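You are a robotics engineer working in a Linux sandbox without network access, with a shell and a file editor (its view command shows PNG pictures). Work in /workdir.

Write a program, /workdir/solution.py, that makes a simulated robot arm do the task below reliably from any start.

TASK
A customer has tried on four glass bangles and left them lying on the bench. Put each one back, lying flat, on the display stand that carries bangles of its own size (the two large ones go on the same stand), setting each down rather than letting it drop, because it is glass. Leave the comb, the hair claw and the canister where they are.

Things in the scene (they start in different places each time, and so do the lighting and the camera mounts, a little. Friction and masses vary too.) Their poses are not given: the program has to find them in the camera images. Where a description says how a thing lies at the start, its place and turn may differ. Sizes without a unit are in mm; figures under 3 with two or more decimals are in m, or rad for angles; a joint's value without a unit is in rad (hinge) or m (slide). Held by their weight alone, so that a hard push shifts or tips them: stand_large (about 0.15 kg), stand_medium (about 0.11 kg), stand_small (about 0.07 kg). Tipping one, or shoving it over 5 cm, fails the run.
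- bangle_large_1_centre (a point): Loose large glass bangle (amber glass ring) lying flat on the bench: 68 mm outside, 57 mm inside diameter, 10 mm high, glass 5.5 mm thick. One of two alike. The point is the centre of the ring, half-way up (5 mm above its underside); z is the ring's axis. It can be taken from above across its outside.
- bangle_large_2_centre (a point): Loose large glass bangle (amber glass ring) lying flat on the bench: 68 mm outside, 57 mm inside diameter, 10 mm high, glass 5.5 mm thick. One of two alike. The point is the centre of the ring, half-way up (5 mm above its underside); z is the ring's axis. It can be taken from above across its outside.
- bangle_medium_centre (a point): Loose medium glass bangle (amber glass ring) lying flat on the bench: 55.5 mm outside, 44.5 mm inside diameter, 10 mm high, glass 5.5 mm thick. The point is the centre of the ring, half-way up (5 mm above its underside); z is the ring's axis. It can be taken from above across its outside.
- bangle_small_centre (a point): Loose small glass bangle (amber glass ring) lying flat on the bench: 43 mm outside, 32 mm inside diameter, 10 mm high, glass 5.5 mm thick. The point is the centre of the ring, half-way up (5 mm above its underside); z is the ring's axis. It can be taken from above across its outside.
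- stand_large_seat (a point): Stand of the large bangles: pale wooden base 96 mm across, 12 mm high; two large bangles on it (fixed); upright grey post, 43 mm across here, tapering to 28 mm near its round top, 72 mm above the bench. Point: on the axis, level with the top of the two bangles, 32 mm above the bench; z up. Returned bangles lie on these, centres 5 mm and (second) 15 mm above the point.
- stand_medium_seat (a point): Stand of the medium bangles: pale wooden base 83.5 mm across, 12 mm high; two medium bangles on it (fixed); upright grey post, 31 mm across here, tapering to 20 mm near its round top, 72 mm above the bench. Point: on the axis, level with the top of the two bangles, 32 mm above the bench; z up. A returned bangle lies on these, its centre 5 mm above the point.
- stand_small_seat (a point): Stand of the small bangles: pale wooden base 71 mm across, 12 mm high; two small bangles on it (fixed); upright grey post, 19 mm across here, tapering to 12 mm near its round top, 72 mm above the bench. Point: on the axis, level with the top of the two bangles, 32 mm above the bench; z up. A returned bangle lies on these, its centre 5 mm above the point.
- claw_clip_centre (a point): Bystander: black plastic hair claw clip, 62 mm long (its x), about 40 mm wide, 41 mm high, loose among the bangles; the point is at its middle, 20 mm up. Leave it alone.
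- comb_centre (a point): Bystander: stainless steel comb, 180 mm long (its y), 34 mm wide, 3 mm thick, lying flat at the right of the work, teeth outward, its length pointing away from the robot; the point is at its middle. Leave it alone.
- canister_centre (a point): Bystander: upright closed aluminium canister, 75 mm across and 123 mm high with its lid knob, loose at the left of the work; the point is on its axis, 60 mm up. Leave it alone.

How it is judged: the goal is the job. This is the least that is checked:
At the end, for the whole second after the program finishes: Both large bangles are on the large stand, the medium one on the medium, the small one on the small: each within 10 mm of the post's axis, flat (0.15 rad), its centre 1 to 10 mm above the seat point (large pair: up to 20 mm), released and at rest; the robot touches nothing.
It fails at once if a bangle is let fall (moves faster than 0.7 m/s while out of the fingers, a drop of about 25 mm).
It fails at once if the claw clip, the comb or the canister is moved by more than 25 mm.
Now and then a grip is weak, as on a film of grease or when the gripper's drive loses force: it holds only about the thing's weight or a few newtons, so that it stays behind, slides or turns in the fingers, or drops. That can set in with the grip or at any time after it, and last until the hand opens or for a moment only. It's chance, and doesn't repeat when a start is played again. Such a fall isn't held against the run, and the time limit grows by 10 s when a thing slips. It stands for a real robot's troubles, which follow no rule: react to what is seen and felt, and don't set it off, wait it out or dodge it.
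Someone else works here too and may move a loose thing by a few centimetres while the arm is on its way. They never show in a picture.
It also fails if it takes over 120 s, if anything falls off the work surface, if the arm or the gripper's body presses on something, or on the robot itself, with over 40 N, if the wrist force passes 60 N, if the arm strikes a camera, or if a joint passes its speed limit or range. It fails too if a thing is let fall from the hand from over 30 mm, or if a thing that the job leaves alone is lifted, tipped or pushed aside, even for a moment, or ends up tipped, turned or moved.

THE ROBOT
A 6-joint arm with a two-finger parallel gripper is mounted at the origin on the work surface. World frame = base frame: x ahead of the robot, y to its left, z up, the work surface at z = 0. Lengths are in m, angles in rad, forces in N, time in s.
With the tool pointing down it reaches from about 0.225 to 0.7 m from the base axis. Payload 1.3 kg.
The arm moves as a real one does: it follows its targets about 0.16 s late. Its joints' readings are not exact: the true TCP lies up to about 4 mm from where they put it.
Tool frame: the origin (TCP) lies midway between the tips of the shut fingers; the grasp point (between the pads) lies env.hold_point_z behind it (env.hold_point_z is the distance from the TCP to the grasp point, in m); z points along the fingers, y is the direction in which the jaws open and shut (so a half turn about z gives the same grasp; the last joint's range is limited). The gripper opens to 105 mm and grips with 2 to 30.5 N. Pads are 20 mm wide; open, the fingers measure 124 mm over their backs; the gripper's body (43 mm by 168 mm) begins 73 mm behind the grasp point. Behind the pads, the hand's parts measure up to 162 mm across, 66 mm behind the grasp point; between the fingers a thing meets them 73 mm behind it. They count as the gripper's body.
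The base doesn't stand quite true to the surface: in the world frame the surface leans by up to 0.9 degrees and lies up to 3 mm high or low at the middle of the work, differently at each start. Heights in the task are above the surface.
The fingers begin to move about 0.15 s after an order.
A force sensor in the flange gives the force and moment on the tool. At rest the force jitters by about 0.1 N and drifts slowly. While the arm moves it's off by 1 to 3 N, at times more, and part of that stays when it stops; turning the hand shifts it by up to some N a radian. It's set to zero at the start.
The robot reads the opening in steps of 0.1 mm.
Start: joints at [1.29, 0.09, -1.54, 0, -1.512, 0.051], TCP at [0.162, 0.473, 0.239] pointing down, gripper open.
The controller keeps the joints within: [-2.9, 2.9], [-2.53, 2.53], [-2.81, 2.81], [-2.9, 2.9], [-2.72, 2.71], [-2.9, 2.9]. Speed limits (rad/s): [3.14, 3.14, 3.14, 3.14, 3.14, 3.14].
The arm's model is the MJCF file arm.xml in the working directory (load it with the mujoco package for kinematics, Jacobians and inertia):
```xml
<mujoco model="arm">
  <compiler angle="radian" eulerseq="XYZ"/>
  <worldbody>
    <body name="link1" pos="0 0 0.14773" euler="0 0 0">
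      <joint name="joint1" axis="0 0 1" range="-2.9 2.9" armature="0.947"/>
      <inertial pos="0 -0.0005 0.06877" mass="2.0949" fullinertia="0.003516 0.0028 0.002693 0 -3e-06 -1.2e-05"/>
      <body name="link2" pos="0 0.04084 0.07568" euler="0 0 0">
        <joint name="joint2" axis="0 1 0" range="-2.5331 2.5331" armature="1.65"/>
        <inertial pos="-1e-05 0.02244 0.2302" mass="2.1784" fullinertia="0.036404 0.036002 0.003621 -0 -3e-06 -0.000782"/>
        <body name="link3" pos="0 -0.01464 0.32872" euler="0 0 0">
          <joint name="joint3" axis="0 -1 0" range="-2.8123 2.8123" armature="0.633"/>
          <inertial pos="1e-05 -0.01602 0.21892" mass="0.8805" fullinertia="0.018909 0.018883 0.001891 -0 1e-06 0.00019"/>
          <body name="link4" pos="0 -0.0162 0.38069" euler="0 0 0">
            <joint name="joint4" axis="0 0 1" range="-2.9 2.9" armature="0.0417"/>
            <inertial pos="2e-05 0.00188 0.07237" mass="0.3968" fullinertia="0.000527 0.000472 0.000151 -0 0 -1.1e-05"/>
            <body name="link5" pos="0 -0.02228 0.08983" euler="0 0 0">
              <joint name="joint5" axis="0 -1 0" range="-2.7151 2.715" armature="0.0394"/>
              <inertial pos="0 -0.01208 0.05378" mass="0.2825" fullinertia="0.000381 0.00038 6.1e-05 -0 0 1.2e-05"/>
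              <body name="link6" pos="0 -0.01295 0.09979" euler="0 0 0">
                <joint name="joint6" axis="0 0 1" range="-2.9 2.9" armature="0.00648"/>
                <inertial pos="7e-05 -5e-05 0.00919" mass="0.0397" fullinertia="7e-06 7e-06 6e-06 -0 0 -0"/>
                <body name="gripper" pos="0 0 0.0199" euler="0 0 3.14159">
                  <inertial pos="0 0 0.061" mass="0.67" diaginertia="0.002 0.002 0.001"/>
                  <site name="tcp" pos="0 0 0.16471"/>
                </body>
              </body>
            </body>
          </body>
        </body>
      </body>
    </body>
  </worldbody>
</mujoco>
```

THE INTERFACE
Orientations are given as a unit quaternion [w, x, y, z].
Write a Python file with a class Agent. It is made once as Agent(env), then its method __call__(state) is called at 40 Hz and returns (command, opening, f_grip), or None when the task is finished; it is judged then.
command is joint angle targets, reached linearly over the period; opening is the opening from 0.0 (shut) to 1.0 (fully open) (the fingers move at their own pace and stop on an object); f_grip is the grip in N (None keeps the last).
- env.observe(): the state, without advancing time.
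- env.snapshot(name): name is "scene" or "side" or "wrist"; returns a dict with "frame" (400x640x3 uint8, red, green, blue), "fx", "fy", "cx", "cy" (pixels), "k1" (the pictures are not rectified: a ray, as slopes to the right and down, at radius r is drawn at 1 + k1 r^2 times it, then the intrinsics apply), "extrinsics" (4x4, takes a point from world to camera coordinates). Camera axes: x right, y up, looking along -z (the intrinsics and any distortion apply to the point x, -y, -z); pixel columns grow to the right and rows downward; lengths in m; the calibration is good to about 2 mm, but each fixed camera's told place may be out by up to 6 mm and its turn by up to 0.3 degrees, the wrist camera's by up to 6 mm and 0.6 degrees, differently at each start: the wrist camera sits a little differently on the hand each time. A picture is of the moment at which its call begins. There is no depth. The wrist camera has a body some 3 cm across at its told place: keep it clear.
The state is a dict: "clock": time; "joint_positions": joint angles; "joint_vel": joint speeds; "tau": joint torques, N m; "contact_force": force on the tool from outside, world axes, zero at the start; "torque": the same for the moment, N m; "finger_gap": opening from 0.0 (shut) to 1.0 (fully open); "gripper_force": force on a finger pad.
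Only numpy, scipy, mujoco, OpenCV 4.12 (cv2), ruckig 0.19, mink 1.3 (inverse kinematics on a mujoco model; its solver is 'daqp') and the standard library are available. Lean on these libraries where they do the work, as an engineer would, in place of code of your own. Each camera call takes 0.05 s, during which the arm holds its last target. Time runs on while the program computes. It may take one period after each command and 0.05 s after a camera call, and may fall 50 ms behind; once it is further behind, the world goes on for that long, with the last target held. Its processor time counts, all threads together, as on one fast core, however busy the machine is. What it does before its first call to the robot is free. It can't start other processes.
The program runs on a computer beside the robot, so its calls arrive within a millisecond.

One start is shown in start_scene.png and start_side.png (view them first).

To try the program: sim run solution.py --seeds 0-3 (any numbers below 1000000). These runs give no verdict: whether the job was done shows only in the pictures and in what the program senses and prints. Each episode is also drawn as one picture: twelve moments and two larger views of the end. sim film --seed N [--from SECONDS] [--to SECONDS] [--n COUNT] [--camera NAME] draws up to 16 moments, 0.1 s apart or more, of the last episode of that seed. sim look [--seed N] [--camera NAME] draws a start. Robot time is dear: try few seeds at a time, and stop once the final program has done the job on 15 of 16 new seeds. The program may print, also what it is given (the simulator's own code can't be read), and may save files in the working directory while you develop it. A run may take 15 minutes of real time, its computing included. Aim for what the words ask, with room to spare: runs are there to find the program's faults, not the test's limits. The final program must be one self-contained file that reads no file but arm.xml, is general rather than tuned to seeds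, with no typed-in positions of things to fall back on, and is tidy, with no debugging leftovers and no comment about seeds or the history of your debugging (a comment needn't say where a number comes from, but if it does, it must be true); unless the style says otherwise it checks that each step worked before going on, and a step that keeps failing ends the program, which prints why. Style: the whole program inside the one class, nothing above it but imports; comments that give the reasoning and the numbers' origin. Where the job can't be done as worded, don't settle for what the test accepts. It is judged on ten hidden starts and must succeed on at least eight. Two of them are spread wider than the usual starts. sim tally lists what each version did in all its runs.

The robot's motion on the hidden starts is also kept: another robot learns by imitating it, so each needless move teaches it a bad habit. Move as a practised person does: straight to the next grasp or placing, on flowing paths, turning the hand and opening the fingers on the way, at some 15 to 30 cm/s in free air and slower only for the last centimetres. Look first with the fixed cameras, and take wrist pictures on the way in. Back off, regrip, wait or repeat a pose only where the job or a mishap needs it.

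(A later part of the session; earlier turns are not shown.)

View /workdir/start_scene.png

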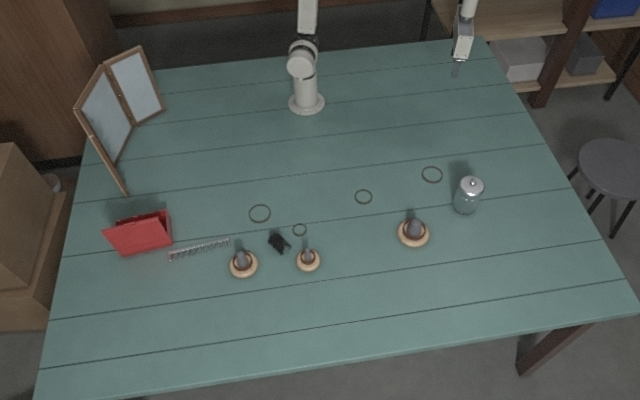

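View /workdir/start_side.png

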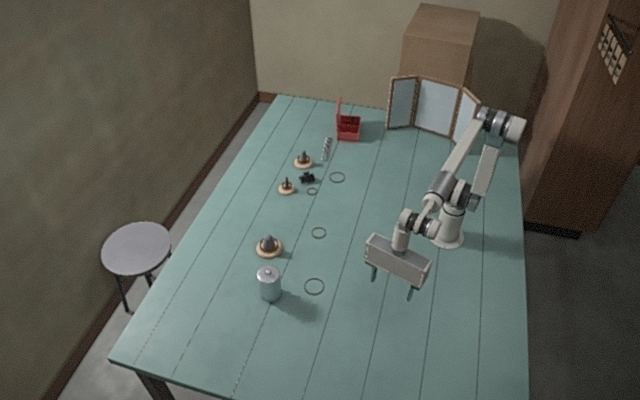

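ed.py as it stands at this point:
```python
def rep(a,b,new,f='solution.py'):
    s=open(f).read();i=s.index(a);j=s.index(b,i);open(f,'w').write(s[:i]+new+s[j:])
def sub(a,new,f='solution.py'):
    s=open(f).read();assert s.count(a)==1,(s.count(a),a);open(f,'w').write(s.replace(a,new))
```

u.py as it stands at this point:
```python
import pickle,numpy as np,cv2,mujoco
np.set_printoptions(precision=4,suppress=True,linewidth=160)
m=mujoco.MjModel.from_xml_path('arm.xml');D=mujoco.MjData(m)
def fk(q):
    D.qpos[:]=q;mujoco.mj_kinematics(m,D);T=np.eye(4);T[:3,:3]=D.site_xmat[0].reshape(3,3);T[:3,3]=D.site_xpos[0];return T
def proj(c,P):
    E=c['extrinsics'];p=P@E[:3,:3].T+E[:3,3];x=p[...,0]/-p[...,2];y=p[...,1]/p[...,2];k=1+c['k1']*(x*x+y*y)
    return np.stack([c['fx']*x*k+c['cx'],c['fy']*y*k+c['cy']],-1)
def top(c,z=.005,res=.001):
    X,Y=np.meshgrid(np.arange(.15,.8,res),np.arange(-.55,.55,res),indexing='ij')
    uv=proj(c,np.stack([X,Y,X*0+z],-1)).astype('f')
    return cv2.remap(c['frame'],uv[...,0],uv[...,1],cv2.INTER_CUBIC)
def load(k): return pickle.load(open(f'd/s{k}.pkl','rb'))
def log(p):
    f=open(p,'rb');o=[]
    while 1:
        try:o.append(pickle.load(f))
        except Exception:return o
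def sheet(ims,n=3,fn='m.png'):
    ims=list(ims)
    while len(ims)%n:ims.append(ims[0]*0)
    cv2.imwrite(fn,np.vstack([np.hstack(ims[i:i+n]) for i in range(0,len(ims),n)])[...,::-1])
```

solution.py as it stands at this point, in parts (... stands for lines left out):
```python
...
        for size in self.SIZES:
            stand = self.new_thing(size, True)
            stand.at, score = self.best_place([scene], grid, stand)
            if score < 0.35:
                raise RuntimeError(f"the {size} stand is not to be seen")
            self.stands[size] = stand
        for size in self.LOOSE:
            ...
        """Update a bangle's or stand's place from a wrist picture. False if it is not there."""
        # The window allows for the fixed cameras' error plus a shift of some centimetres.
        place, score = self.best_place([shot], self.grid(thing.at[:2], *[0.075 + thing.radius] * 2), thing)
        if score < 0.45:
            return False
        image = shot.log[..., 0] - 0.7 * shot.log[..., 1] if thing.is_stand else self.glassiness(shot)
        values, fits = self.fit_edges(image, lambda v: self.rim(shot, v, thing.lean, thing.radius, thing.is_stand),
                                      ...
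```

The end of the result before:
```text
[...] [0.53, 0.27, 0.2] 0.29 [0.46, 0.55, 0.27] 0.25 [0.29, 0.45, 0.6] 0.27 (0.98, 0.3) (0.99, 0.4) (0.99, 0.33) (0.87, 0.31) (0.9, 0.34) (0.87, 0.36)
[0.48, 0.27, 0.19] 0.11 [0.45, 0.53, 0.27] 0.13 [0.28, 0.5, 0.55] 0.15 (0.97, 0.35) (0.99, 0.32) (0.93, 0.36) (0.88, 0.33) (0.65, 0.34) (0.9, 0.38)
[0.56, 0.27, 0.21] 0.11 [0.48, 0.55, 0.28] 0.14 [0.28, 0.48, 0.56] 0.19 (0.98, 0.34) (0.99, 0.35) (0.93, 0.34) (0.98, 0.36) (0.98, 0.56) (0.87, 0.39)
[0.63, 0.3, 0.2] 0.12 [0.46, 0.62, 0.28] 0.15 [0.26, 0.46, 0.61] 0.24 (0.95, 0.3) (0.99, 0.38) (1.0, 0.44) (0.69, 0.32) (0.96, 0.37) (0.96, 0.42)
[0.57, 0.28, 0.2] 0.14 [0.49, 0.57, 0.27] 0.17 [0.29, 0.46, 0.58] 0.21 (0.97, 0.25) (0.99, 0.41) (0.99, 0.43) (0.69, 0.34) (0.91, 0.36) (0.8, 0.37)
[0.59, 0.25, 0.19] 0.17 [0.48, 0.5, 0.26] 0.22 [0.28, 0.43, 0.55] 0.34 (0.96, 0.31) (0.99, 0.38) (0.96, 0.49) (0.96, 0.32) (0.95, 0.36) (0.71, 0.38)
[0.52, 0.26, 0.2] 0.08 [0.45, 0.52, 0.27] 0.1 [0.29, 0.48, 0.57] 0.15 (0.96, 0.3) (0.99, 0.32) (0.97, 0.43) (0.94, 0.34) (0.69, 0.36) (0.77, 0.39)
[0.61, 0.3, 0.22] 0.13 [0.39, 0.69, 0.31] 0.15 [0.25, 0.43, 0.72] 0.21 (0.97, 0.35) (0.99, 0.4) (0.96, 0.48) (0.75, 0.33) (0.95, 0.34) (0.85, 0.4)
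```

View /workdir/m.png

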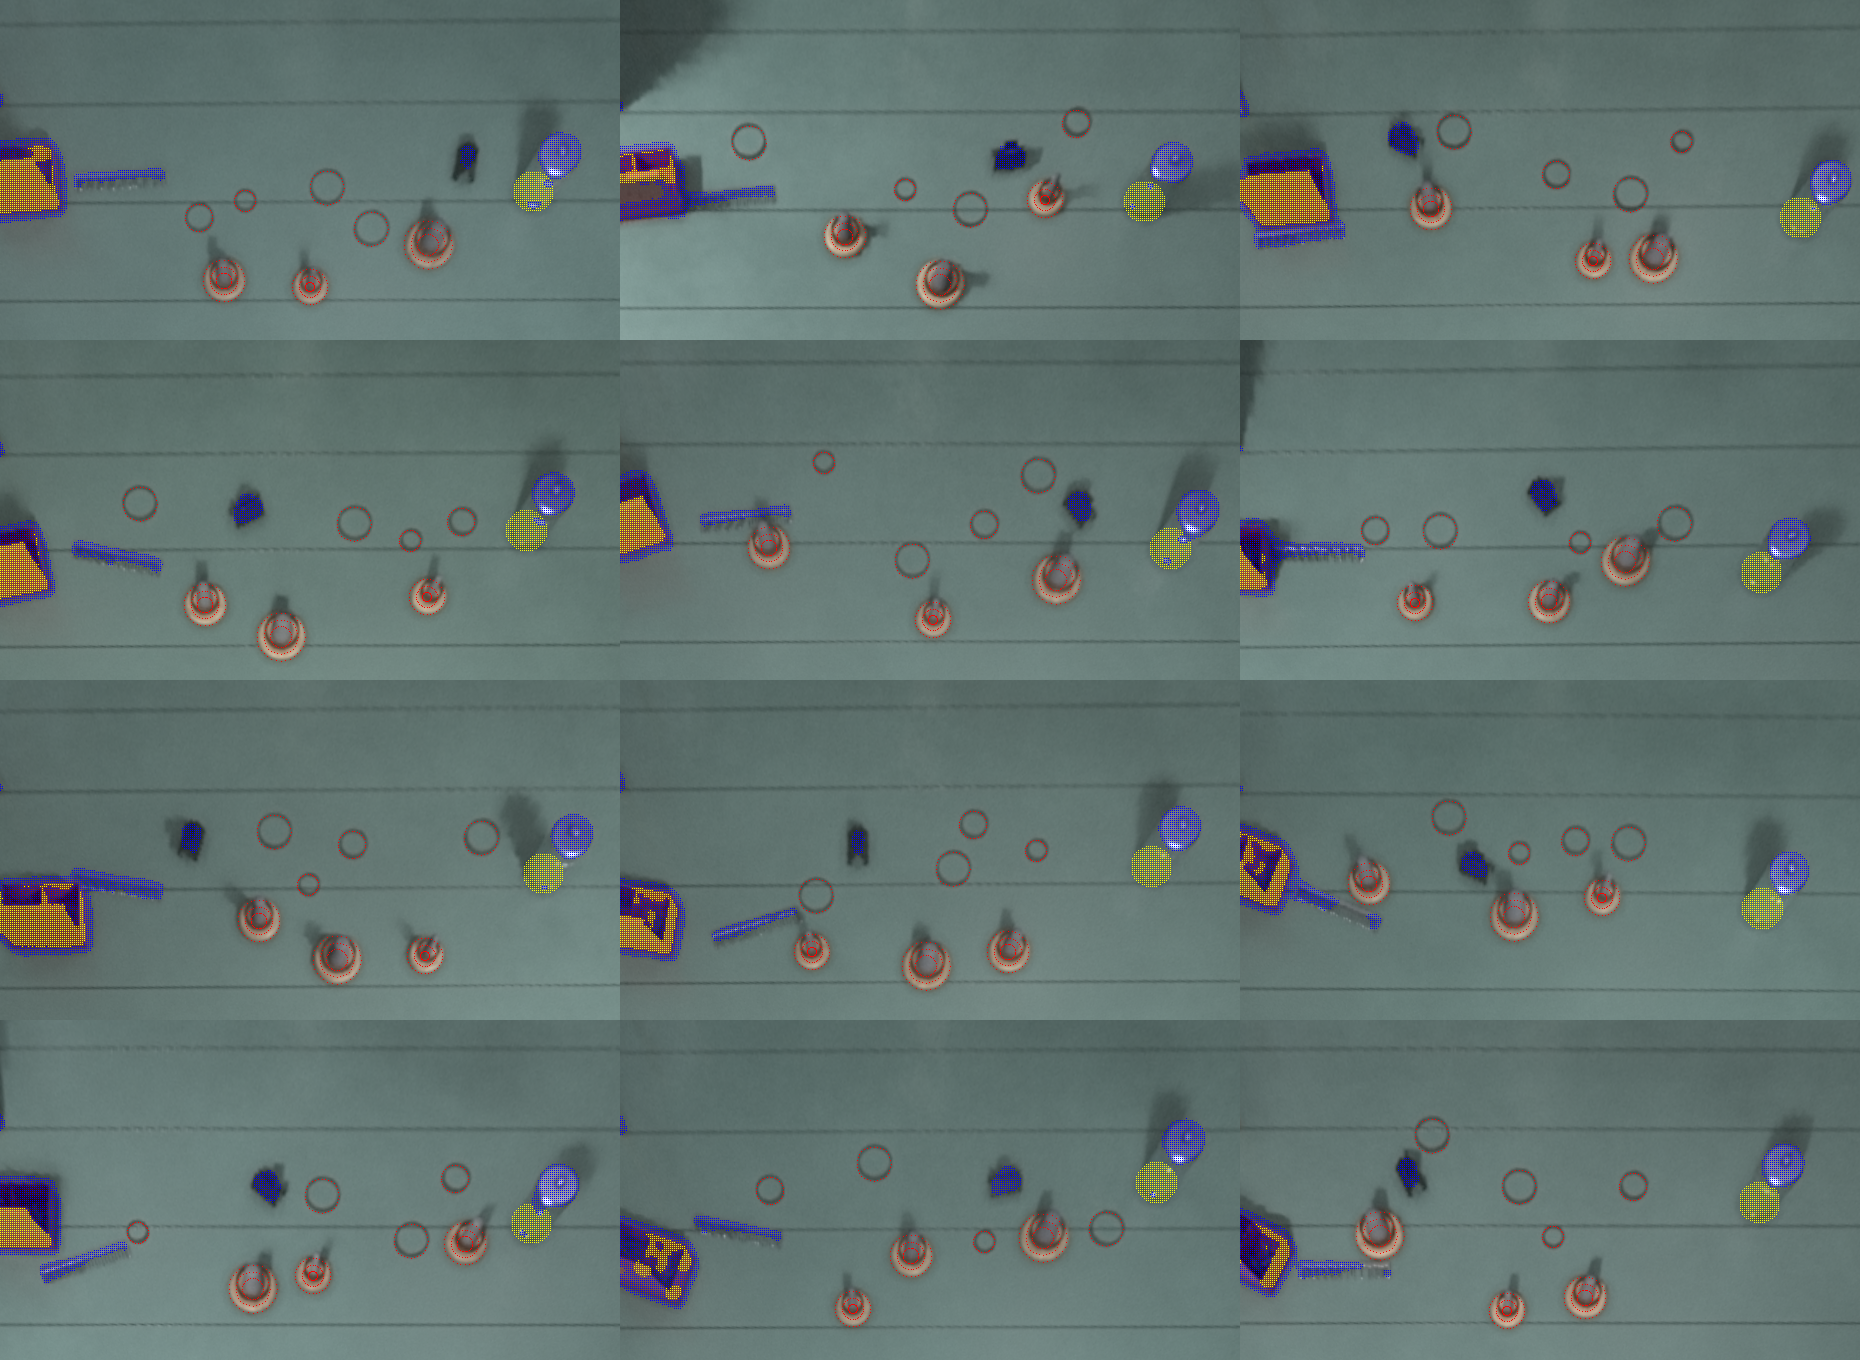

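```bash
cd /workdir; python - <<'E'
from ed import *
sub("if score < 0.35:","if score < 0.3:")
sub("        if score < 0.45:\n","        if score < 0.35:\n")
E
cat > go.sh <<'E'
cat solution.py dev_tail.py > dev.py; sim run dev.py --seeds $1 > out.txt; cat out.txt
python - <<'P'
import re,os
for s,f in re.findall(r'seed (\d+):[^\n]*\n(?:(?!seed )[^\n]*\n)*?\s+log (\S+)',open('out.txt').read()): os.rename(f,f'd/run{s}.pkl')
P
E
cat > ev.py <<'E'
from u import *
import sys
for k in sys.argv[1:]:
  print('==',k)
  for l in log(f'd/run{k}.pkl'):
    if l[0]=='ev':print('%.2f'%l[1],*l[2])
E
bash go.sh 0-1; python ev.py 0 1
```

```text
seed 0: ran (24.07 s, 0.3 s of it while the program computed)
  peaks (forces smoothed over 0.04 s; joint_speed as a share of its limit): {'wrist_N': 12.29, 'joint_speed': 0.37}
  printed:
    log d/r1799225293384351240.pkl
    All four bangles are on their stands.
seed 1: ran (25.62 s, 0.44 s of it while the program computed)
  peaks (forces smoothed over 0.04 s; joint_speed as a share of its limit): {'wrist_N': 23.75, 'joint_speed': 0.33}
  printed:
    log d/r1799225293670079198.pkl
    All four bangles are on their stands.
seed 0 drawn, picture: /workdir/pics/film_15_0.png
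seed 1 drawn, picture: /workdir/pics/film_15_1.png
2 run
== 0
0.00 yaw medium False 1.24 0.0
3.48 sight medium False True [ 570.2 -226.9    2. ] [14.2 -4.9 -3. ] [0. 0.] 0.79 tip [ 512. -145.   97.] 0.02
3.80 sight medium False True [ 569.9 -224.5    2.9] [-0.3  2.5  0.9] [0. 0.] 1.0 tip [ 552. -210.   93.] 0.028
4.12 sight medium False True [ 569.7 -224.     3.8] [-0.2  0.4  0.9] [0. 0.] 1.0 tip [ 570. -226.   43.] 0.012
4.92 reach medium None  gap 71.5 [-0.2  0.6 -0.3]
5.25 grasp medium None  gap 55.6 [-1.3 -0.1  4.1]
5.25 yaw medium True 1.24 0.0
5.92 held [ 0.6  0.  -2.9] -0.06 0.92 0.012
5.92 sight medium True True [ 692.7 -174.2    5.2] [-3.5  2.7  2.3] [0. 0.] 0.78 tip [ 593. -214.   71.] 0.016
6.25 held [ 0.7  0.  -2.8] -0.04 0.93 0.012
6.25 sight medium True True [ 691.7 -173.     5.6] [-1.1  1.2  0.4] [0. 0.] 0.83 tip [ 666. -189.   98.] 0.024
6.58 held [ 0.5  0.  -2.7] -0.05 0.9 0.008
6.58 sight medium True True [ 691.4 -172.8    5.7] [-0.3  0.2  0.1] [0. 0.] 0.85 tip [ 693. -178.   86.] 0.02
6.90 held [ 0.7  0.  -3. ] -0.05 0.94 0.012
6.90 sight medium True True [ 691.4 -172.8    5.5] [-0.  -0.1 -0.2] [0. 0.] 0.72 tip [ 693. -174.   68.] 0.024
7.15 carry medium None tip-seat -0.7 gap 55.4 [-1.1  0.7  6.4]
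7.75 pile True medium [ 0.6914 -0.1728  0.0055] 0
7.75 release medium None  gap 71.5 [-0.9  0.2 -0.8]
7.75 yaw small False 1.24 0.0
7.85 sight small False True [ 531.8 -131.     1.5] [-4.4  3.9 -0.5] [0. 0.] 1.0 tip [ 690. -173.   67.] 0.012
8.18 sight small False True [ 532.5 -131.1    1.2] [ 0.8 -0.  -0.3] [0. 0.] 1.0 tip [ 682. -171.   94.] 0.024
8.53 sight small False True [ 535.  -132.2    2.1] [ 2.5 -1.2  0.9] [0. 0.] 1.0 tip [ 610. -153.   93.] 0.02
8.88 sight small False True [ 536.8 -133.3    3.2] [ 1.8 -1.   1.1] [0. 0.] 1.0 tip [ 543. -139.   73.] 0.024
9.20 sight small False True [ 536.9 -133.7    4.1] [ 0.1 -0.4  0.9] [0. 0.] 1.0 tip [ 538. -134.   27.] 0.016
9.70 reach small None  gap 59.0 [-0.3 -0.6 -0.2]
10.03 grasp small None  gap 42.7 [-1.2 -0.8  5.1]
10.03 yaw small True 1.24 0.0
11.05 held [ 0.5  0.  -2.9] -0.07 0.82 0.016
11.05 sight small True True [705.4  -2.7   6.7] [-2.8  2.2  3.7] [0. 0.] 0.99 tip [633. -62.  99.] 0.028
11.40 held [ 1.1  0.  -1.2] -0.08 0.85 0.012
11.40 sight small True True [704.3  -1.9   6.9] [-1.1  0.8  0.2] [0. 0.] 0.78 tip [697. -14.  95.] 0.012
11.75 held [1.2 0.  2.2] -0.09 0.9 0.016
11.75 sight small True True [704.2  -2.1   6.4] [-0.2 -0.2 -0.5] [0. 0.] 0.81 tip [705.  -4.  85.] 0.024
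12.12 carry small None tip-seat 4.2 gap 42.4 [-1.8  0.  11.3]
12.68 pile True small [ 0.7042 -0.0021  0.0064] 0
12.68 release small None  gap 59.0 [-1.  -0.1 -1.8]
12.68 yaw large False 1.24 0.0
13.18 sight large False True [507.8  32.1   5.7] [-2.4  3.   3.7] [0. 0.] 0.82 tip [685.   0.  97.] 0.016
13.53 sight large False True [509.5  31.2   6.2] [ 1.6 -0.9  0.5] [0. 0.] 0.94 tip [602.  13.  98.] 0.016
13.88 sight large False True [510.6  30.5   7.1] [ 1.2 -0.7  0.9] [0. 0.] 1.0 tip [525.  25.  93.] 0.024
14.20 sight large False True [510.7  30.1   7.3] [ 0.1 -0.4  0.3] [0. 0.] 1.0 tip [514.  31.  43.] 0.024
14.82 reach large None  gap 84.0 [-0.5  0.2  0.1]
15.15 grasp large None  gap 68.1 [-0.7  0.1  0.1]
15.15 yaw large True 1.24 0.0
16.35 held [-0.1  0.  -3.3] -0.03 0.96 0.016
16.35 sight large True True [622.4 233.5   9. ] [-1.8  2.4  6.1] [0. 0.] 1.0 tip [591. 171. 102.] 0.028
16.70 held [-0.1  0.  -3.3] -0.03 0.93 0.012
16.70 sight large True True [621.5 233.6   8.8] [-0.9  0.1 -0.2] [0. 0.] 0.85 tip [621. 227.  97.] 0.024
17.18 carry large None tip-seat -2.1 gap 67.9 [-0.8  0.1  5.5]
17.77 pile True large [0.6215 0.2336 0.0088] 0
17.77 release large None  gap 84.0 [-0.9  0.8 -1.9]
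17.77 yaw large False 1.24 0.0
18.50 sight large False True [591.3 116.8   6.5] [-0.9 -0.2  4.5] [0. 0.] 1.0 tip [605. 167.  99.] 0.016
18.82 sight large False True [592.2 117.6   7.4] [1.  0.8 0.9] [0. 0.] 1.0 tip [594. 121.  88.] 0.02
19.15 sight large False True [592.3 117.5   8.1] [ 0.1 -0.1  0.7] [0. 0.] 1.0 tip [593. 118.  36.] 0.024
19.77 reach large None  gap 84.0 [-0.3  0.3  0.2]
20.10 grasp large None  gap 67.9 [-0.4  0.6  0.5]
20.10 yaw large True 1.24 0.0
21.05 held [ 0.5  0.  -3.6] -0.04 0.92 0.012
21.05 sight large True True [621.8 233.8   9.1] [0.3 0.2 0.2] [0. 0.] 1.0 tip [608. 171. 104.] 0.02
21.38 held [ 0.3  0.  -3.2] -0.03 0.93 0.008
21.38 sight large True True [621.  233.8   9.3] [-0.8  0.   0.2] [0. 0.] 0.75 tip [620. 226. 100.] 0.02
21.80 carry large None tip-seat -1.2 gap 67.9 [-0.9  0.2  7.9]
22.40 pile True large [0.621  0.2338 0.0093] 1
22.40 release large None  gap 84.0 [-1.2  1.  -1.1]
== 1
0.00 yaw medium False 1.24 0.0
0.62 sight medium False True [369.7 282.9  -5.6] [  1.7  -9.1 -10.6] [0. 0.] 1.0 tip [162. 473. 238.] 0.016
0.97 sight medium False True [370.1 282.4  -6.2] [ 0.3 -0.5 -0.6] [0. 0.] 1.0 tip [166. 471. 234.] 0.012
1.29 sight medium False True [368.6 285.3  -2.8] [-1.5  2.8  3.5] [0. 0.] 1.0 tip [215. 427. 178.] 0.012
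1.64 sight medium False True [367.1 288.5   0.5] [-1.4  3.2  3.3] [0. 0.] 0.82 tip [285. 365. 113.] 0.02
1.97 sight medium False True [366.4 291.3   3.3] [-0.8  2.8  2.8] [0. 0.] 1.0 tip [346. 309.  89.] 0.02
2.29 sight medium False True [366.2 291.7   4.1] [-0.2  0.4  0.8] [0. 0.] 1.0 tip [369. 293.  48.] 0.012
3.12 reach medium None  gap 71.5 [0.7 0.6 0.1]
3.42 grasp medium None  gap 55.7 [-12.1   1.2  16. ]
3.42 yaw medium True 1.24 0.0
5.69 held [-0.1  0.  -3. ] -0.05 0.86 0.016
5.69 sight medium True True [ 591.2 -172.2    1.9] [-4.5  6.8  6.5] [0. 0.] 0.67 tip [ 564. -114.   98.] 0.02
6.02 held [-0.2  0.  -2.6] -0.04 0.92 0.012
6.02 sight medium True True [ 591.5 -171.1    2.5] [0.3 1.1 0.6] [0. 0.] 0.94 tip [ 590. -171.   94.] 0.016
6.34 held [-0.2  0.  -2.6] -0.04 0.9 0.016
6.34 sight medium True True [ 591.4 -170.9    3. ] [-0.1  0.2  0.5] [0. 0.] 0.86 tip [ 591. -174.   65.] 0.024
6.72 carry medium None tip-seat -0.9 gap 55.4 [-2.   0.1  9. ]
7.32 pile True medium [ 0.5914 -0.1709  0.003 ] 0
7.32 release medium None  gap 71.5 [-0.4 -0.5 -0.6]
7.32 yaw large False 1.24 0.0
8.52 sight large False True [ 403.1 -366.3    4.5] [-4.6  4.8 10.1] [0. 0.] 0.96 tip [ 449. -327.   93.] 0.02
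8.84 sight large False True [ 404.1 -366.     5.5] [1.  0.3 1. ] [0. 0.] 1.0 tip [ 411. -369.   90.] 0.016
9.17 sight large False True [ 403.9 -366.1    6. ] [-0.2 -0.2  0.5] [0. 0.] 1.0 tip [ 404. -367.   40.] 0.024
9.82 reach large None  gap 84.0 [-0.1  0.3  0.6]
10.14 grasp large None  gap 68.2 [-0.2 -0.  -0.3]
10.14 yaw large True 1.24 0.0
12.34 held [ 0.5  0.  -3.2] -0.02 0.96 0.008
12.34 sight large True True [687.4  19.8   2.2] [-4.3  8.9  6.8] [0. 0.] 0.89 tip [649. -44. 101.] 0.016
12.67 held [ 0.4  0.  -2.9] -0.02 0.99 0.012
12.67 sight large True True [686.5  20.2   1.9] [-0.8  0.3 -0.3] [0. 0.] 1.0 tip [687.   9.  97.] 0.02
13.02 held [ 0.4  0.  -3. ] -0.02 0.93 0.012
13.02 sight large True True [686.2  20.    1.9] [-0.3 -0.2 -0. ] [0. 0.] 0.76 tip [688.  19.  59.] 0.016
13.22 carry large None tip-seat -0.6 gap 68.2 [ 0.3  0.2 10.9]
13.82 pile True large [0.6862 0.02   0.0019] 0
13.82 release large None  gap 84.0 [ 1.5 -0.7 -2.2]
13.82 yaw small False 1.24 0.0
14.64 sight small False True [493.9 -54.1  -3.9] [-7.8  5.   1.8] [0. 0.] 0.68 tip [594. -18.  93.] 0.012
14.97 sight small False True [498.5 -52.4   0.7] [4.6 1.6 4.6] [0. 0.] 1.0 tip [521. -48.  89.] 0.024
15.29 sight small False True [499.  -52.7   2. ] [ 0.5 -0.2  1.3] [0. 0.] 1.0 tip [499. -52.  43.] 0.024
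15.99 reach small None  gap 59.0 [-2.9  0.6  9.8]
16.29 grasp small None  gap 42.8 [-7.9  3.4 13.3]
16.29 yaw small True 1.24 0.0
17.64 held [ 0.8  0.  -2.7] -0.06 0.89 0.016
17.64 sight small True True [517.7 232.8   3.4] [-4.  11.9  8. ] [0. 0.] 0.85 tip [515. 143.  97.] 0.016
17.97 held [ 0.7  0.  -2.4] -0.06 0.92 0.016
17.97 sight small True True [516.7 232.6   3. ] [-1.  -0.2 -0.3] [0. 0.] 0.99 tip [519. 211.  94.] 0.024
18.29 held [ 0.8  0.  -2.6] -0.06 0.9 0.004
18.29 sight small True True [516.4 232.1   2.2] [-0.3 -0.5 -0.8] [0. 0.] 0.93 tip [518. 232.  84.] 0.016
18.72 carry small None tip-seat 0.4 gap 42.7 [ 0.2 -0.7 10.8]
19.29 pile True small [0.5164 0.2321 0.0022] 0
19.29 release small None  gap 59.0 [ 1.   0.6 -2.3]
19.29 yaw large False 1.24 0.0
20.14 sight large False True [538.3  77.5   0.8] [-3.4  6.5  6.4] [0. 0.] 1.0 tip [532. 129.  93.] 0.02
20.47 sight large False True [539.   78.9   2.1] [0.7 1.4 1.2] [0. 0.] 1.0 tip [540.  76.  90.] 0.016
20.79 sight large False True [538.8  78.7   2.7] [-0.2 -0.2  0.6] [0. 0.] 1.0 tip [540.  76.  38.] 0.024
21.37 reach large None  gap 84.0 [0.2 0.2 0.4]
21.67 grasp large None  gap 68.5 [-9.5  0.7 14.6]
21.67 yaw large True 1.24 0.0
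22.39 held [-0.2  0.  -2.7] -0.03 0.9 0.02
22.39 sight large True True [687.8  17.3   1.1] [ 1.6 -2.6 -0.9] [0. 0.] 0.56 tip [572.  68.  80.] 0.024
22.72 held [-0.   0.  -2.9] -0.04 0.89 0.016
22.72 sight large True True [686.6  19.1   1.6] [-1.2  1.8  0.6] [0. 0.] 0.75 tip [649.  39.  96.] 0.02
23.04 held [-0.2  0.  -2.6] -0.03 0.92 0.012
23.04 sight large True True [686.3  19.9   1.9] [-0.3  0.8  0.3] [0. 0.] 0.76 tip [685.  21.  81.] 0.028
23.34 carry large None tip-seat -0.9 gap 68.2 [-2.5  0.5  7.1]
23.94 pile True large [0.6863 0.0199 0.0019] 1
23.94 release large None  gap 84.0 [ 0.8  0.9 -1.2]
```

View /workdir/pics/film_15_0.png

```bash
cd /workdir; cat > tr.py <<'E'
from u import *
import sys
S=[l for l in log(f'd/run{sys.argv[1]}.pkl') if l[0]=='st'];a,b,n=float(sys.argv[2]),float(sys.argv[3]),int(sys.argv[4]);pp=None
for i,l in enumerate(S):
  t=l[1]['clock'];p=fk(l[1]['joint_positions'])[:3,3]
  if a<=t<=b and i%n==0 and pp is not None: print('%.2f'%t,(l[2]*[1e3,1e3,1e3,1]).round(1),(p*1e3).round(1),'v%.0f'%(1e3*np.linalg.norm(p-pp)/(t-tp)),l[1]['contact_force'].round(1),'%.1f %.1f'%(l[1]['finger_gap']*105,l[1]['gripper_force']))
  pp,tp=p,t
E
python tr.py 0 3.9 8.3 2; echo; python tr.py 1 15.2 16.6 2; python -c "
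from u import *
I=[l for l in log('d/run0.pkl') if l[0]=='im' and 5<l[2]['clock']<13.0 or l[0]=='im' and 22<l[2]['clock']]
sheet([l[3]['frame'] for l in I if l[2]['clock']>11 or 6.5<l[2]['clock']<7.8])"
```

View /workdir/m.png

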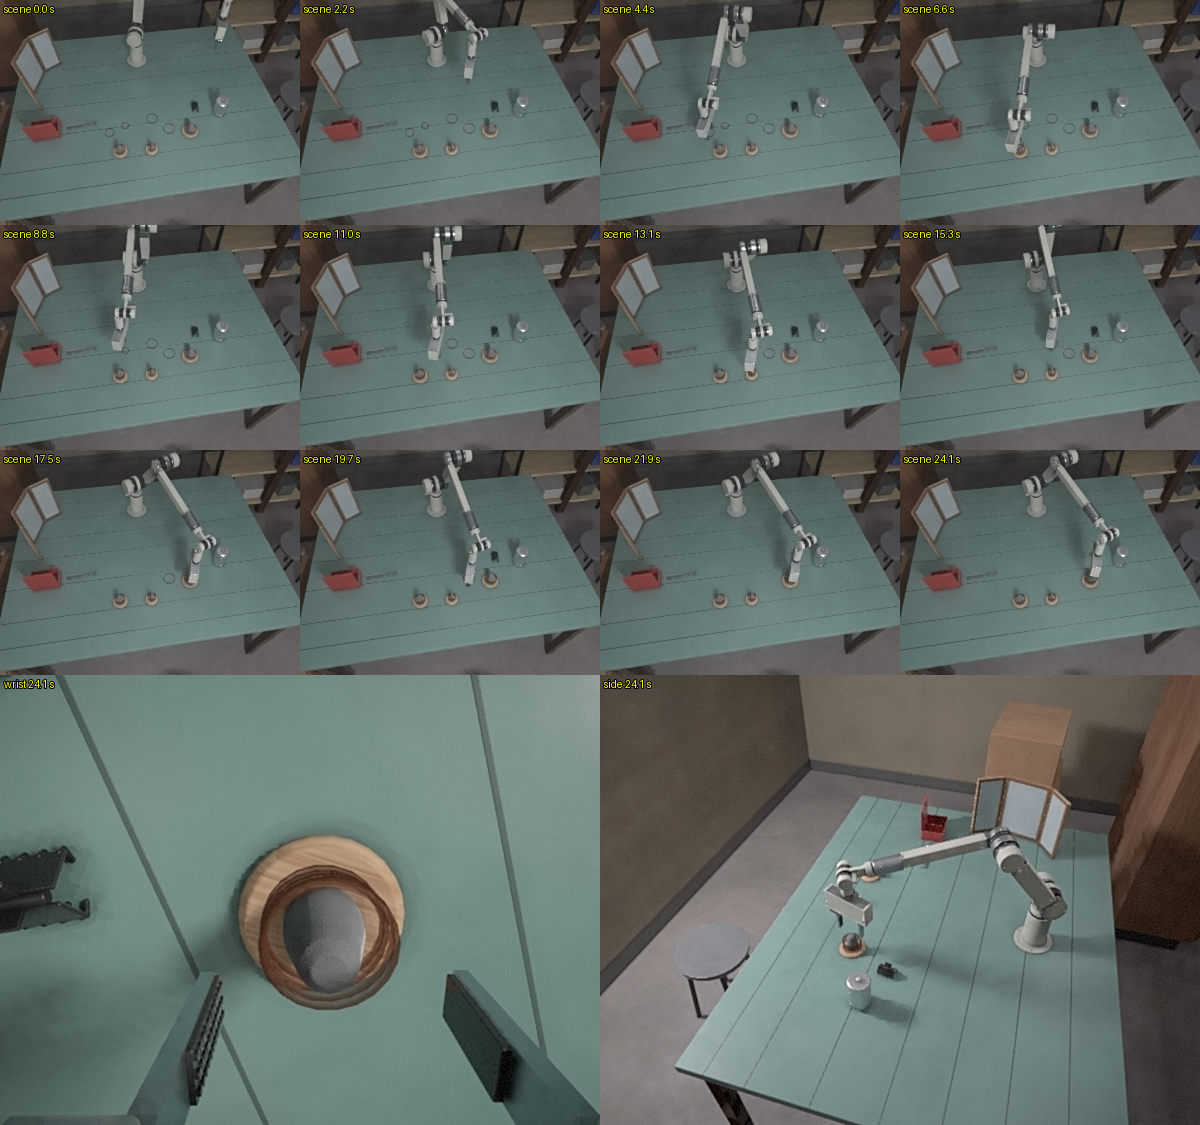

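```text
3.90 [ 570.1 -226.6   48.5    1.2] [ 561.1 -219.2   81.6] v178 [ 0.1 -0.5 -1. ] 71.5 0.0
3.95 [ 570.1 -225.9   38.5    1.2] [ 564.4 -222.1   74. ] v178 [-0.3  0.3  0.1] 71.5 0.0
4.00 [ 570.  -225.    29.     1.2] [ 566.6 -224.    65.1] v192 [-1.1  1.   0.1] 71.5 0.0
4.05 [ 569.9 -224.5   21.1    1.2] [ 568.2 -225.    55.7] v186 [-0.5  0.4 -0.6] 71.5 0.0
4.10 [ 569.9 -224.5   13.3    1.2] [ 570.  -225.6   47.2] v175 [ 0.1 -0.7 -0. ] 71.5 0.0
4.20 [ 569.8 -224.4   10.1    1.2] [ 570.5 -225.8   30.2] v169 [ 0.4 -0.3  0.6] 71.5 0.0
4.25 [ 569.7 -224.1   10.2    1.2] [ 570.  -225.6   23.2] v131 [ 0.4 -0.5  0.3] 71.5 0.0
4.30 [ 569.7 -224.    11.3    1.2] [ 569.7 -225.5   18. ] v94 [ 0.2  0.  -1.1] 71.5 0.0
4.35 [ 569.7 -224.    12.3    1.2] [ 569.4 -225.4   14.7] v57 [-0.8 -0.6 -1.8] 71.5 0.0
4.40 [ 569.7 -224.    12.3    1.2] [ 569.2 -225.3   13.2] v23 [-1.2  0.1 -0.9] 71.5 0.0
4.45 [ 569.7 -224.    10.9    1.2] [ 569.4 -225.3   13. ] v5 [-0.5  0.2 -0.8] 71.5 0.0
4.50 [ 569.7 -224.     9.2    1.2] [ 569.5 -225.1   13. ] v4 [-0.4 -0.  -0.2] 71.5 0.0
4.55 [ 569.7 -224.     8.1    1.2] [ 569.8 -225.    12.9] v8 [-0.2  0.3  0.2] 71.5 0.0
4.60 [ 569.7 -224.     7.3    1.2] [ 570.  -224.9   12.2] v17 [-0.4  0.3  0.1] 71.5 0.0
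4.65 [ 569.7 -224.     6.1    1.2] [ 570.2 -224.7   11.2] v24 [-0.6 -0.1 -0.3] 71.5 0.0
4.70 [ 569.7 -224.     4.8    1.2] [ 570.1 -224.6    9.8] v29 [-0.7  0.2  0.5] 71.5 0.0
4.75 [ 569.7 -224.     3.6    1.2] [ 570.  -224.4    8.4] v28 [-0.5 -0.5  0.1] 71.5 0.0
4.80 [ 569.7 -224.     2.4    1.2] [ 569.9 -224.3    7.1] v28 [-0.8  0.2 -0.5] 71.5 0.0
4.85 [ 569.7 -224.     1.8    1.2] [ 569.8 -224.2    5.7] v27 [-0.3 -0.4 -0.3] 71.5 0.0
4.90 [ 569.7 -224.     1.8    1.2] [ 569.8 -224.1    4.4] v26 [-0.3  0.1 -0.2] 71.5 0.0
4.95 [ 569.7 -224.     1.8    1.2] [ 569.7 -224.1    3.4] v16 [-2.6  1.4  4.6] 71.5 3.3
5.00 [ 569.7 -224.     1.8    1.2] [ 569.8 -224.1    3.3] v1 [-3.5  1.3  5.1] 71.5 2.9
5.05 [ 569.7 -224.     1.8    1.2] [ 569.8 -224.1    3.3] v1 [-4.4  1.6  5.6] 71.5 3.0
5.10 [ 569.7 -224.     1.8    1.2] [ 570.5 -224.3    3.3] v28 [ 0.5 -0.1  0.4] 69.8 0.7
5.15 [ 569.7 -224.     1.8    1.2] [ 570.7 -224.4    3.3] v1 [-1.3  0.3  3.9] 62.3 2.2
5.20 [ 569.7 -224.     1.8    1.2] [ 570.7 -224.4    3.3] v1 [-1.4  0.1  3.8] 55.6 12.4
5.25 [ 569.7 -224.     1.8    1.2] [ 570.7 -224.4    3.3] v1 [-1.3 -0.1  4.1] 55.6 12.4
5.30 [ 569.7 -224.     2.3    1.2] [ 570.7 -224.4    3.3] v1 [-1.7  0.6  5.5] 55.6 12.8
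5.35 [ 569.7 -224.     4.4    1.2] [ 570.7 -224.4    3.3] v1 [-1.9  0.8  6.2] 55.6 12.9
5.40 [ 569.7 -224.     8.6    1.2] [ 570.7 -224.4    3.3] v0 [-2.1  0.7  5.9] 55.6 12.9
5.45 [ 569.7 -224.    15.1    1.2] [ 570.7 -224.4    3.3] v1 [-0.6 -0.   4.8] 55.6 12.6
5.50 [ 570.  -223.9   23.6    1.2] [ 570.3 -224.3    3.3] v13 [ 1.7 -1.1  2.9] 55.6 12.4
5.55 [ 571.3 -223.4   33.3    1.2] [ 567.8 -223.4    3.7] v72 [-0.3  1.1  0.1] 55.4 12.0
5.60 [ 574.1 -222.4   43.3    1.2] [ 565.6 -222.6    6.4] v80 [-0.7  0.7 -0.7] 55.4 12.0
5.65 [ 578.6 -220.7   53.3    1.2] [ 564.9 -222.    12.4] v138 [-1.7  0.  -1. ] 55.4 12.0
5.70 [ 584.9 -218.3   63.3    1.2] [ 566.5 -221.7   21.4] v196 [-0.4 -0.3 -0.9] 55.4 12.0
5.75 [ 593.  -215.3   73.2    1.2] [ 569.7 -221.1   31.6] v218 [-0.5 -0.3 -0.2] 55.4 12.0
5.80 [ 602.8 -211.7   82.2    1.2] [ 574.1 -219.9   41.9] v228 [-0.8 -0.1 -0.5] 55.4 12.0
5.85 [ 614.1 -207.5   89.5    1.2] [ 579.9 -218.1   52.9] v265 [-1.1 -0.1 -1.8] 55.4 12.0
5.90 [ 632.7 -200.5   96.1    1.2] [ 588.  -215.8   65.1] v298 [-1.8 -2.2  1. ] 55.4 12.0
6.00 [ 651.3 -193.7   98.1    1.2] [ 609.3 -209.1   85. ] v299 [1.  1.2 0.4] 55.4 12.0
6.05 [ 662.7 -189.9   97.9    1.2] [ 620.7 -205.2   91.4] v255 [-1.   0.1  0.3] 55.4 12.0
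6.10 [ 672.5 -187.3   96.7    1.2] [ 631.9 -201.    95.4] v257 [-0.6  1.1  0.7] 55.4 12.0
6.15 [ 680.7 -185.6   94.2    1.2] [ 643.9 -196.6   97.6] v257 [-0.6  1.   0.8] 55.4 12.0
6.20 [ 687.  -184.1   91.     1.2] [ 655.4 -192.7   98.3] v238 [-0.1  0.2  0.3] 55.4 12.0
6.25 [ 694.5 -181.2   87.1    1.2] [ 665.7 -189.5   97.5] v210 [-1.1  0.4  0.3] 55.4 12.0
6.35 [ 695.6 -179.6   86.9    1.2] [ 681.8 -184.8   92.6] v150 [0.  0.  0.4] 55.4 12.0
6.40 [ 695.3 -178.    87.1    1.2] [ 686.6 -183.1   89.8] v109 [-0.5 -0.1 -0.9] 55.4 12.0
6.45 [ 694.1 -176.5   87.1    1.2] [ 690.  -181.5   87.7] v79 [-0.3  0.6 -0.7] 55.4 12.0
6.50 [ 692.7 -174.9   86.9    1.2] [ 692.  -179.9   86.5] v49 [-1.1 -0.3 -0.5] 55.4 12.0
6.55 [ 691.5 -173.7   84.4    1.2] [ 692.7 -178.4   86.2] v32 [-1.4 -0.3 -0.8] 55.4 12.0
6.65 [ 691.4 -173.6   77.3    1.2] [ 692.9 -175.8   85. ] v31 [ 0.2  0.1 -0.4] 55.4 12.0
6.70 [ 691.3 -173.4   69.9    1.2] [ 692.2 -174.7   83.5] v38 [ 0.5  0.8 -0.1] 55.4 12.0
6.75 [ 691.2 -173.3   61.2    1.2] [ 692.1 -174.2   81.2] v53 [-0.6  0.3  0.5] 55.4 12.0
6.80 [ 691.2 -173.3   52.3    1.2] [ 692.  -173.9   77.5] v79 [-1.3  0.2 -0.6] 55.4 12.0
6.85 [ 691.2 -173.3   44.2    1.2] [ 692.1 -173.8   73.3] v88 [0.3 0.5 0.3] 55.4 12.0
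6.90 [ 691.2 -173.3   33.6    1.2] [ 692.5 -173.8   68. ] v117 [-0.8 -0.2  2.9] 55.4 12.0
7.00 [ 691.2 -173.5   31.6    1.2] [ 692.1 -173.6   52. ] v175 [-0.5  0.2 -0.7] 55.4 12.0
7.05 [ 691.1 -173.5   31.5    1.2] [ 691.4 -173.4   44.4] v145 [-0.6 -0.3  0.2] 55.4 12.0
7.10 [ 691.1 -173.5   32.1    1.2] [ 690.9 -173.3   38.5] v109 [-0.5  1.  -0. ] 55.4 12.0
7.15 [ 691.1 -173.5   35.3    1.2] [ 691.  -173.4   35.8] v27 [-1.1  0.7  6.4] 55.4 12.0
7.20 [ 691.1 -173.5   35.3    1.2] [ 691.6 -173.6   35.7] v10 [-0.8  1.1  7.7] 55.4 12.0
7.25 [ 691.1 -173.5   35.3    1.2] [ 691.7 -173.7   35.7] v0 [-0.7  0.9  7.5] 55.4 12.0
7.30 [ 691.1 -173.5   35.3    1.2] [ 691.7 -173.7   35.7] v0 [-0.6  1.   7.6] 55.4 12.0
7.35 [ 691.1 -173.5   35.3    1.2] [ 691.1 -173.5   34.6] v29 [-0.6  0.6 -1.3] 60.5 0.0
7.40 [ 691.1 -173.5   35.8    1.2] [ 691.2 -173.5   34.7] v3 [-0.1  0.2  0.4] 67.4 0.0
7.45 [ 691.1 -173.5   37.9    1.2] [ 691.2 -173.5   34.7] v7 [-0.1 -0.  -0.3] 70.1 0.0
7.50 [ 691.1 -173.5   42.1    1.2] [ 691.  -173.5   34.6] v10 [ 0.   0.3 -0.2] 71.0 0.0
7.55 [ 691.1 -173.5   48.5    1.2] [ 690.5 -173.4   34.7] v11 [0.5 0.8 0.1] 71.4 0.0
7.60 [ 691.1 -173.5   56.8    1.2] [ 689.4 -173.2   34.7] v27 [ 0.4  0.6 -1. ] 71.4 0.0
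7.65 [ 691.1 -173.5   66.     1.2] [ 688.3 -172.9   35.7] v37 [-0.2  0.  -1.4] 71.5 0.0
7.70 [ 691.1 -173.5   75.1    1.2] [ 687.8 -172.8   39.8] v99 [-0.4  0.8 -2.4] 71.5 0.0
7.75 [ 691.1 -173.5   88.9    1.2] [ 688.1 -172.9   47.2] v163 [-0.9  0.2 -0.8] 71.5 0.0
7.85 [ 689.5 -173.1   94.1    1.2] [ 690.2 -173.3   67.3] v207 [0.9 0.4 0.5] 71.5 0.0
7.95 [ 686.7 -172.1   94.     1.2] [ 691.4 -173.6   83.7] v139 [-1.2  0.5  0.8] 71.5 0.0
8.00 [ 682.2 -170.2   93.1    1.2] [ 691.3 -173.6   88.8] v90 [-0.7  0.2  0.4] 71.5 0.0
8.05 [ 675.9 -167.8   92.1    1.2] [ 690.9 -173.5   92.5] v75 [ 0.9  0.8 -0.4] 71.5 0.0
8.10 [ 667.8 -165.4   91.5    1.2] [ 688.7 -172.9   94.6] v66 [0.6 0.5 0.3] 69.9 0.0
8.15 [ 652.5 -161.7   91.5    1.2] [ 684.8 -171.5   94.8] v92 [-0.3 -0.6 -0.1] 63.4 0.0
8.25 [ 634.  -158.    91.4    1.2] [ 671.2 -167.1   93.1] v155 [ 0.1 -0.7 -0.3] 59.5 0.0
8.30 [ 621.  -155.5   91.2    1.2] [ 662.6 -164.8   92.8] v169 [ 1.  -0.1 -0.2] 59.2 0.0

15.24 [498.2 -52.6  19.1   1.2] [499.2 -51.8  51.1] v167 [ 0.4  0.7 -0.4] 59.0 0.0
15.29 [498.5 -52.5  14.3   1.2] [499.4 -51.8  42.7] v165 [-0.8  1.1 -0.4] 59.0 0.0
15.39 [498.8 -52.6  12.2   1.2] [500.3 -51.8  28.8] v122 [ 0.6  0.3 -0.1] 59.0 0.0
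15.44 [499.  -52.6  10.    1.2] [500.3 -51.8  23.9] v93 [0.9 0.1 0.7] 59.0 0.0
15.49 [499.  -52.7   8.5   1.2] [500.3 -51.8  19.9] v75 [0.3 0.  0. ] 59.0 0.0
15.54 [499.  -52.7   7.8   1.2] [500.3 -51.8  16.6] v64 [ 0.1  0.7 -0.4] 59.0 0.0
15.59 [499.  -52.7   7.1   1.2] [500.2 -51.8  13.8] v55 [-0.4  0.2 -0.5] 59.0 0.0
15.64 [499.  -52.7   5.9   1.2] [499.9 -51.9  11.6] v42 [-0.4 -0.  -0.6] 59.0 0.0
15.69 [499.  -52.7   4.6   1.2] [499.7 -52.    9.9] v31 [ 0.2  0.7 -0.3] 59.0 0.0
15.74 [499.  -52.7   3.4   1.2] [499.6 -52.2   8.6] v27 [-0.3  1.3 -0.2] 59.0 0.0
15.79 [499.  -52.7   2.1   1.2] [499.6 -52.3   7.3] v26 [ 0.1  0.7 -0.3] 59.0 0.0
15.84 [499.  -52.7   0.9   1.2] [499.5 -52.4   5.9] v27 [-0.3  0.1 -0.3] 59.0 0.0
15.89 [499.  -52.7   0.1   1.2] [499.4 -52.5   4.5] v28 [-0.5  0.4 -0.6] 59.0 0.0
15.94 [499.  -52.7   0.    1.2] [499.3 -52.5   3.2] v27 [0.4 0.2 0.3] 59.0 0.0
15.99 [499.  -52.7   1.9   1.2] [499.3 -52.5   2.4] v6 [-2.9  0.6  9.8] 59.0 5.1
16.04 [499.  -52.7   1.9   1.2] [499.3 -52.6   2.4] v1 [-3.6  0.7 10.6] 59.0 5.1
16.09 [499.  -52.7   1.9   1.2] [499.3 -52.6   2.4] v0 [-3.5  0.6 10.7] 59.0 5.1
16.14 [499.  -52.7   1.9   1.2] [499.3 -52.6   2.4] v1 [-3.4  0.7 10.6] 59.0 5.1
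16.19 [499.  -52.7   1.9   1.2] [497.7 -52.1   2.2] v38 [-9.4  4.1 13.1] 54.1 6.0
16.24 [499.  -52.7   1.9   1.2] [497.7 -52.2   2.2] v3 [-8.3  3.4 13.7] 45.1 6.4
16.29 [499.  -52.7   1.9   1.2] [497.7 -52.2   2.2] v1 [-7.9  3.4 13.3] 42.8 15.2
16.34 [499.  -52.7   2.4   1.2] [497.7 -52.2   2.2] v0 [-7.8  3.2 13.1] 42.8 15.2
16.39 [499.  -52.7   4.5   1.2] [497.7 -52.2   2.2] v1 [-8.   3.3 13.1] 42.8 15.2
16.44 [499.  -52.7   8.7   1.2] [497.7 -52.2   2.2] v0 [-7.8  3.2 13. ] 42.8 15.2
16.49 [499.  -52.6  15.2   1.2] [497.7 -52.2   2.2] v1 [-6.1  3.  11.1] 42.8 14.2
16.54 [499.  -52.3  23.7   1.2] [497.6 -52.2   2.3] v4 [-0.1  0.9 -0. ] 42.7 12.0
16.59 [499.1 -51.   33.4   1.2] [496.4 -52.3   3.8] v53 [ 0.2  0.8 -0.8] 42.7 12.0
```

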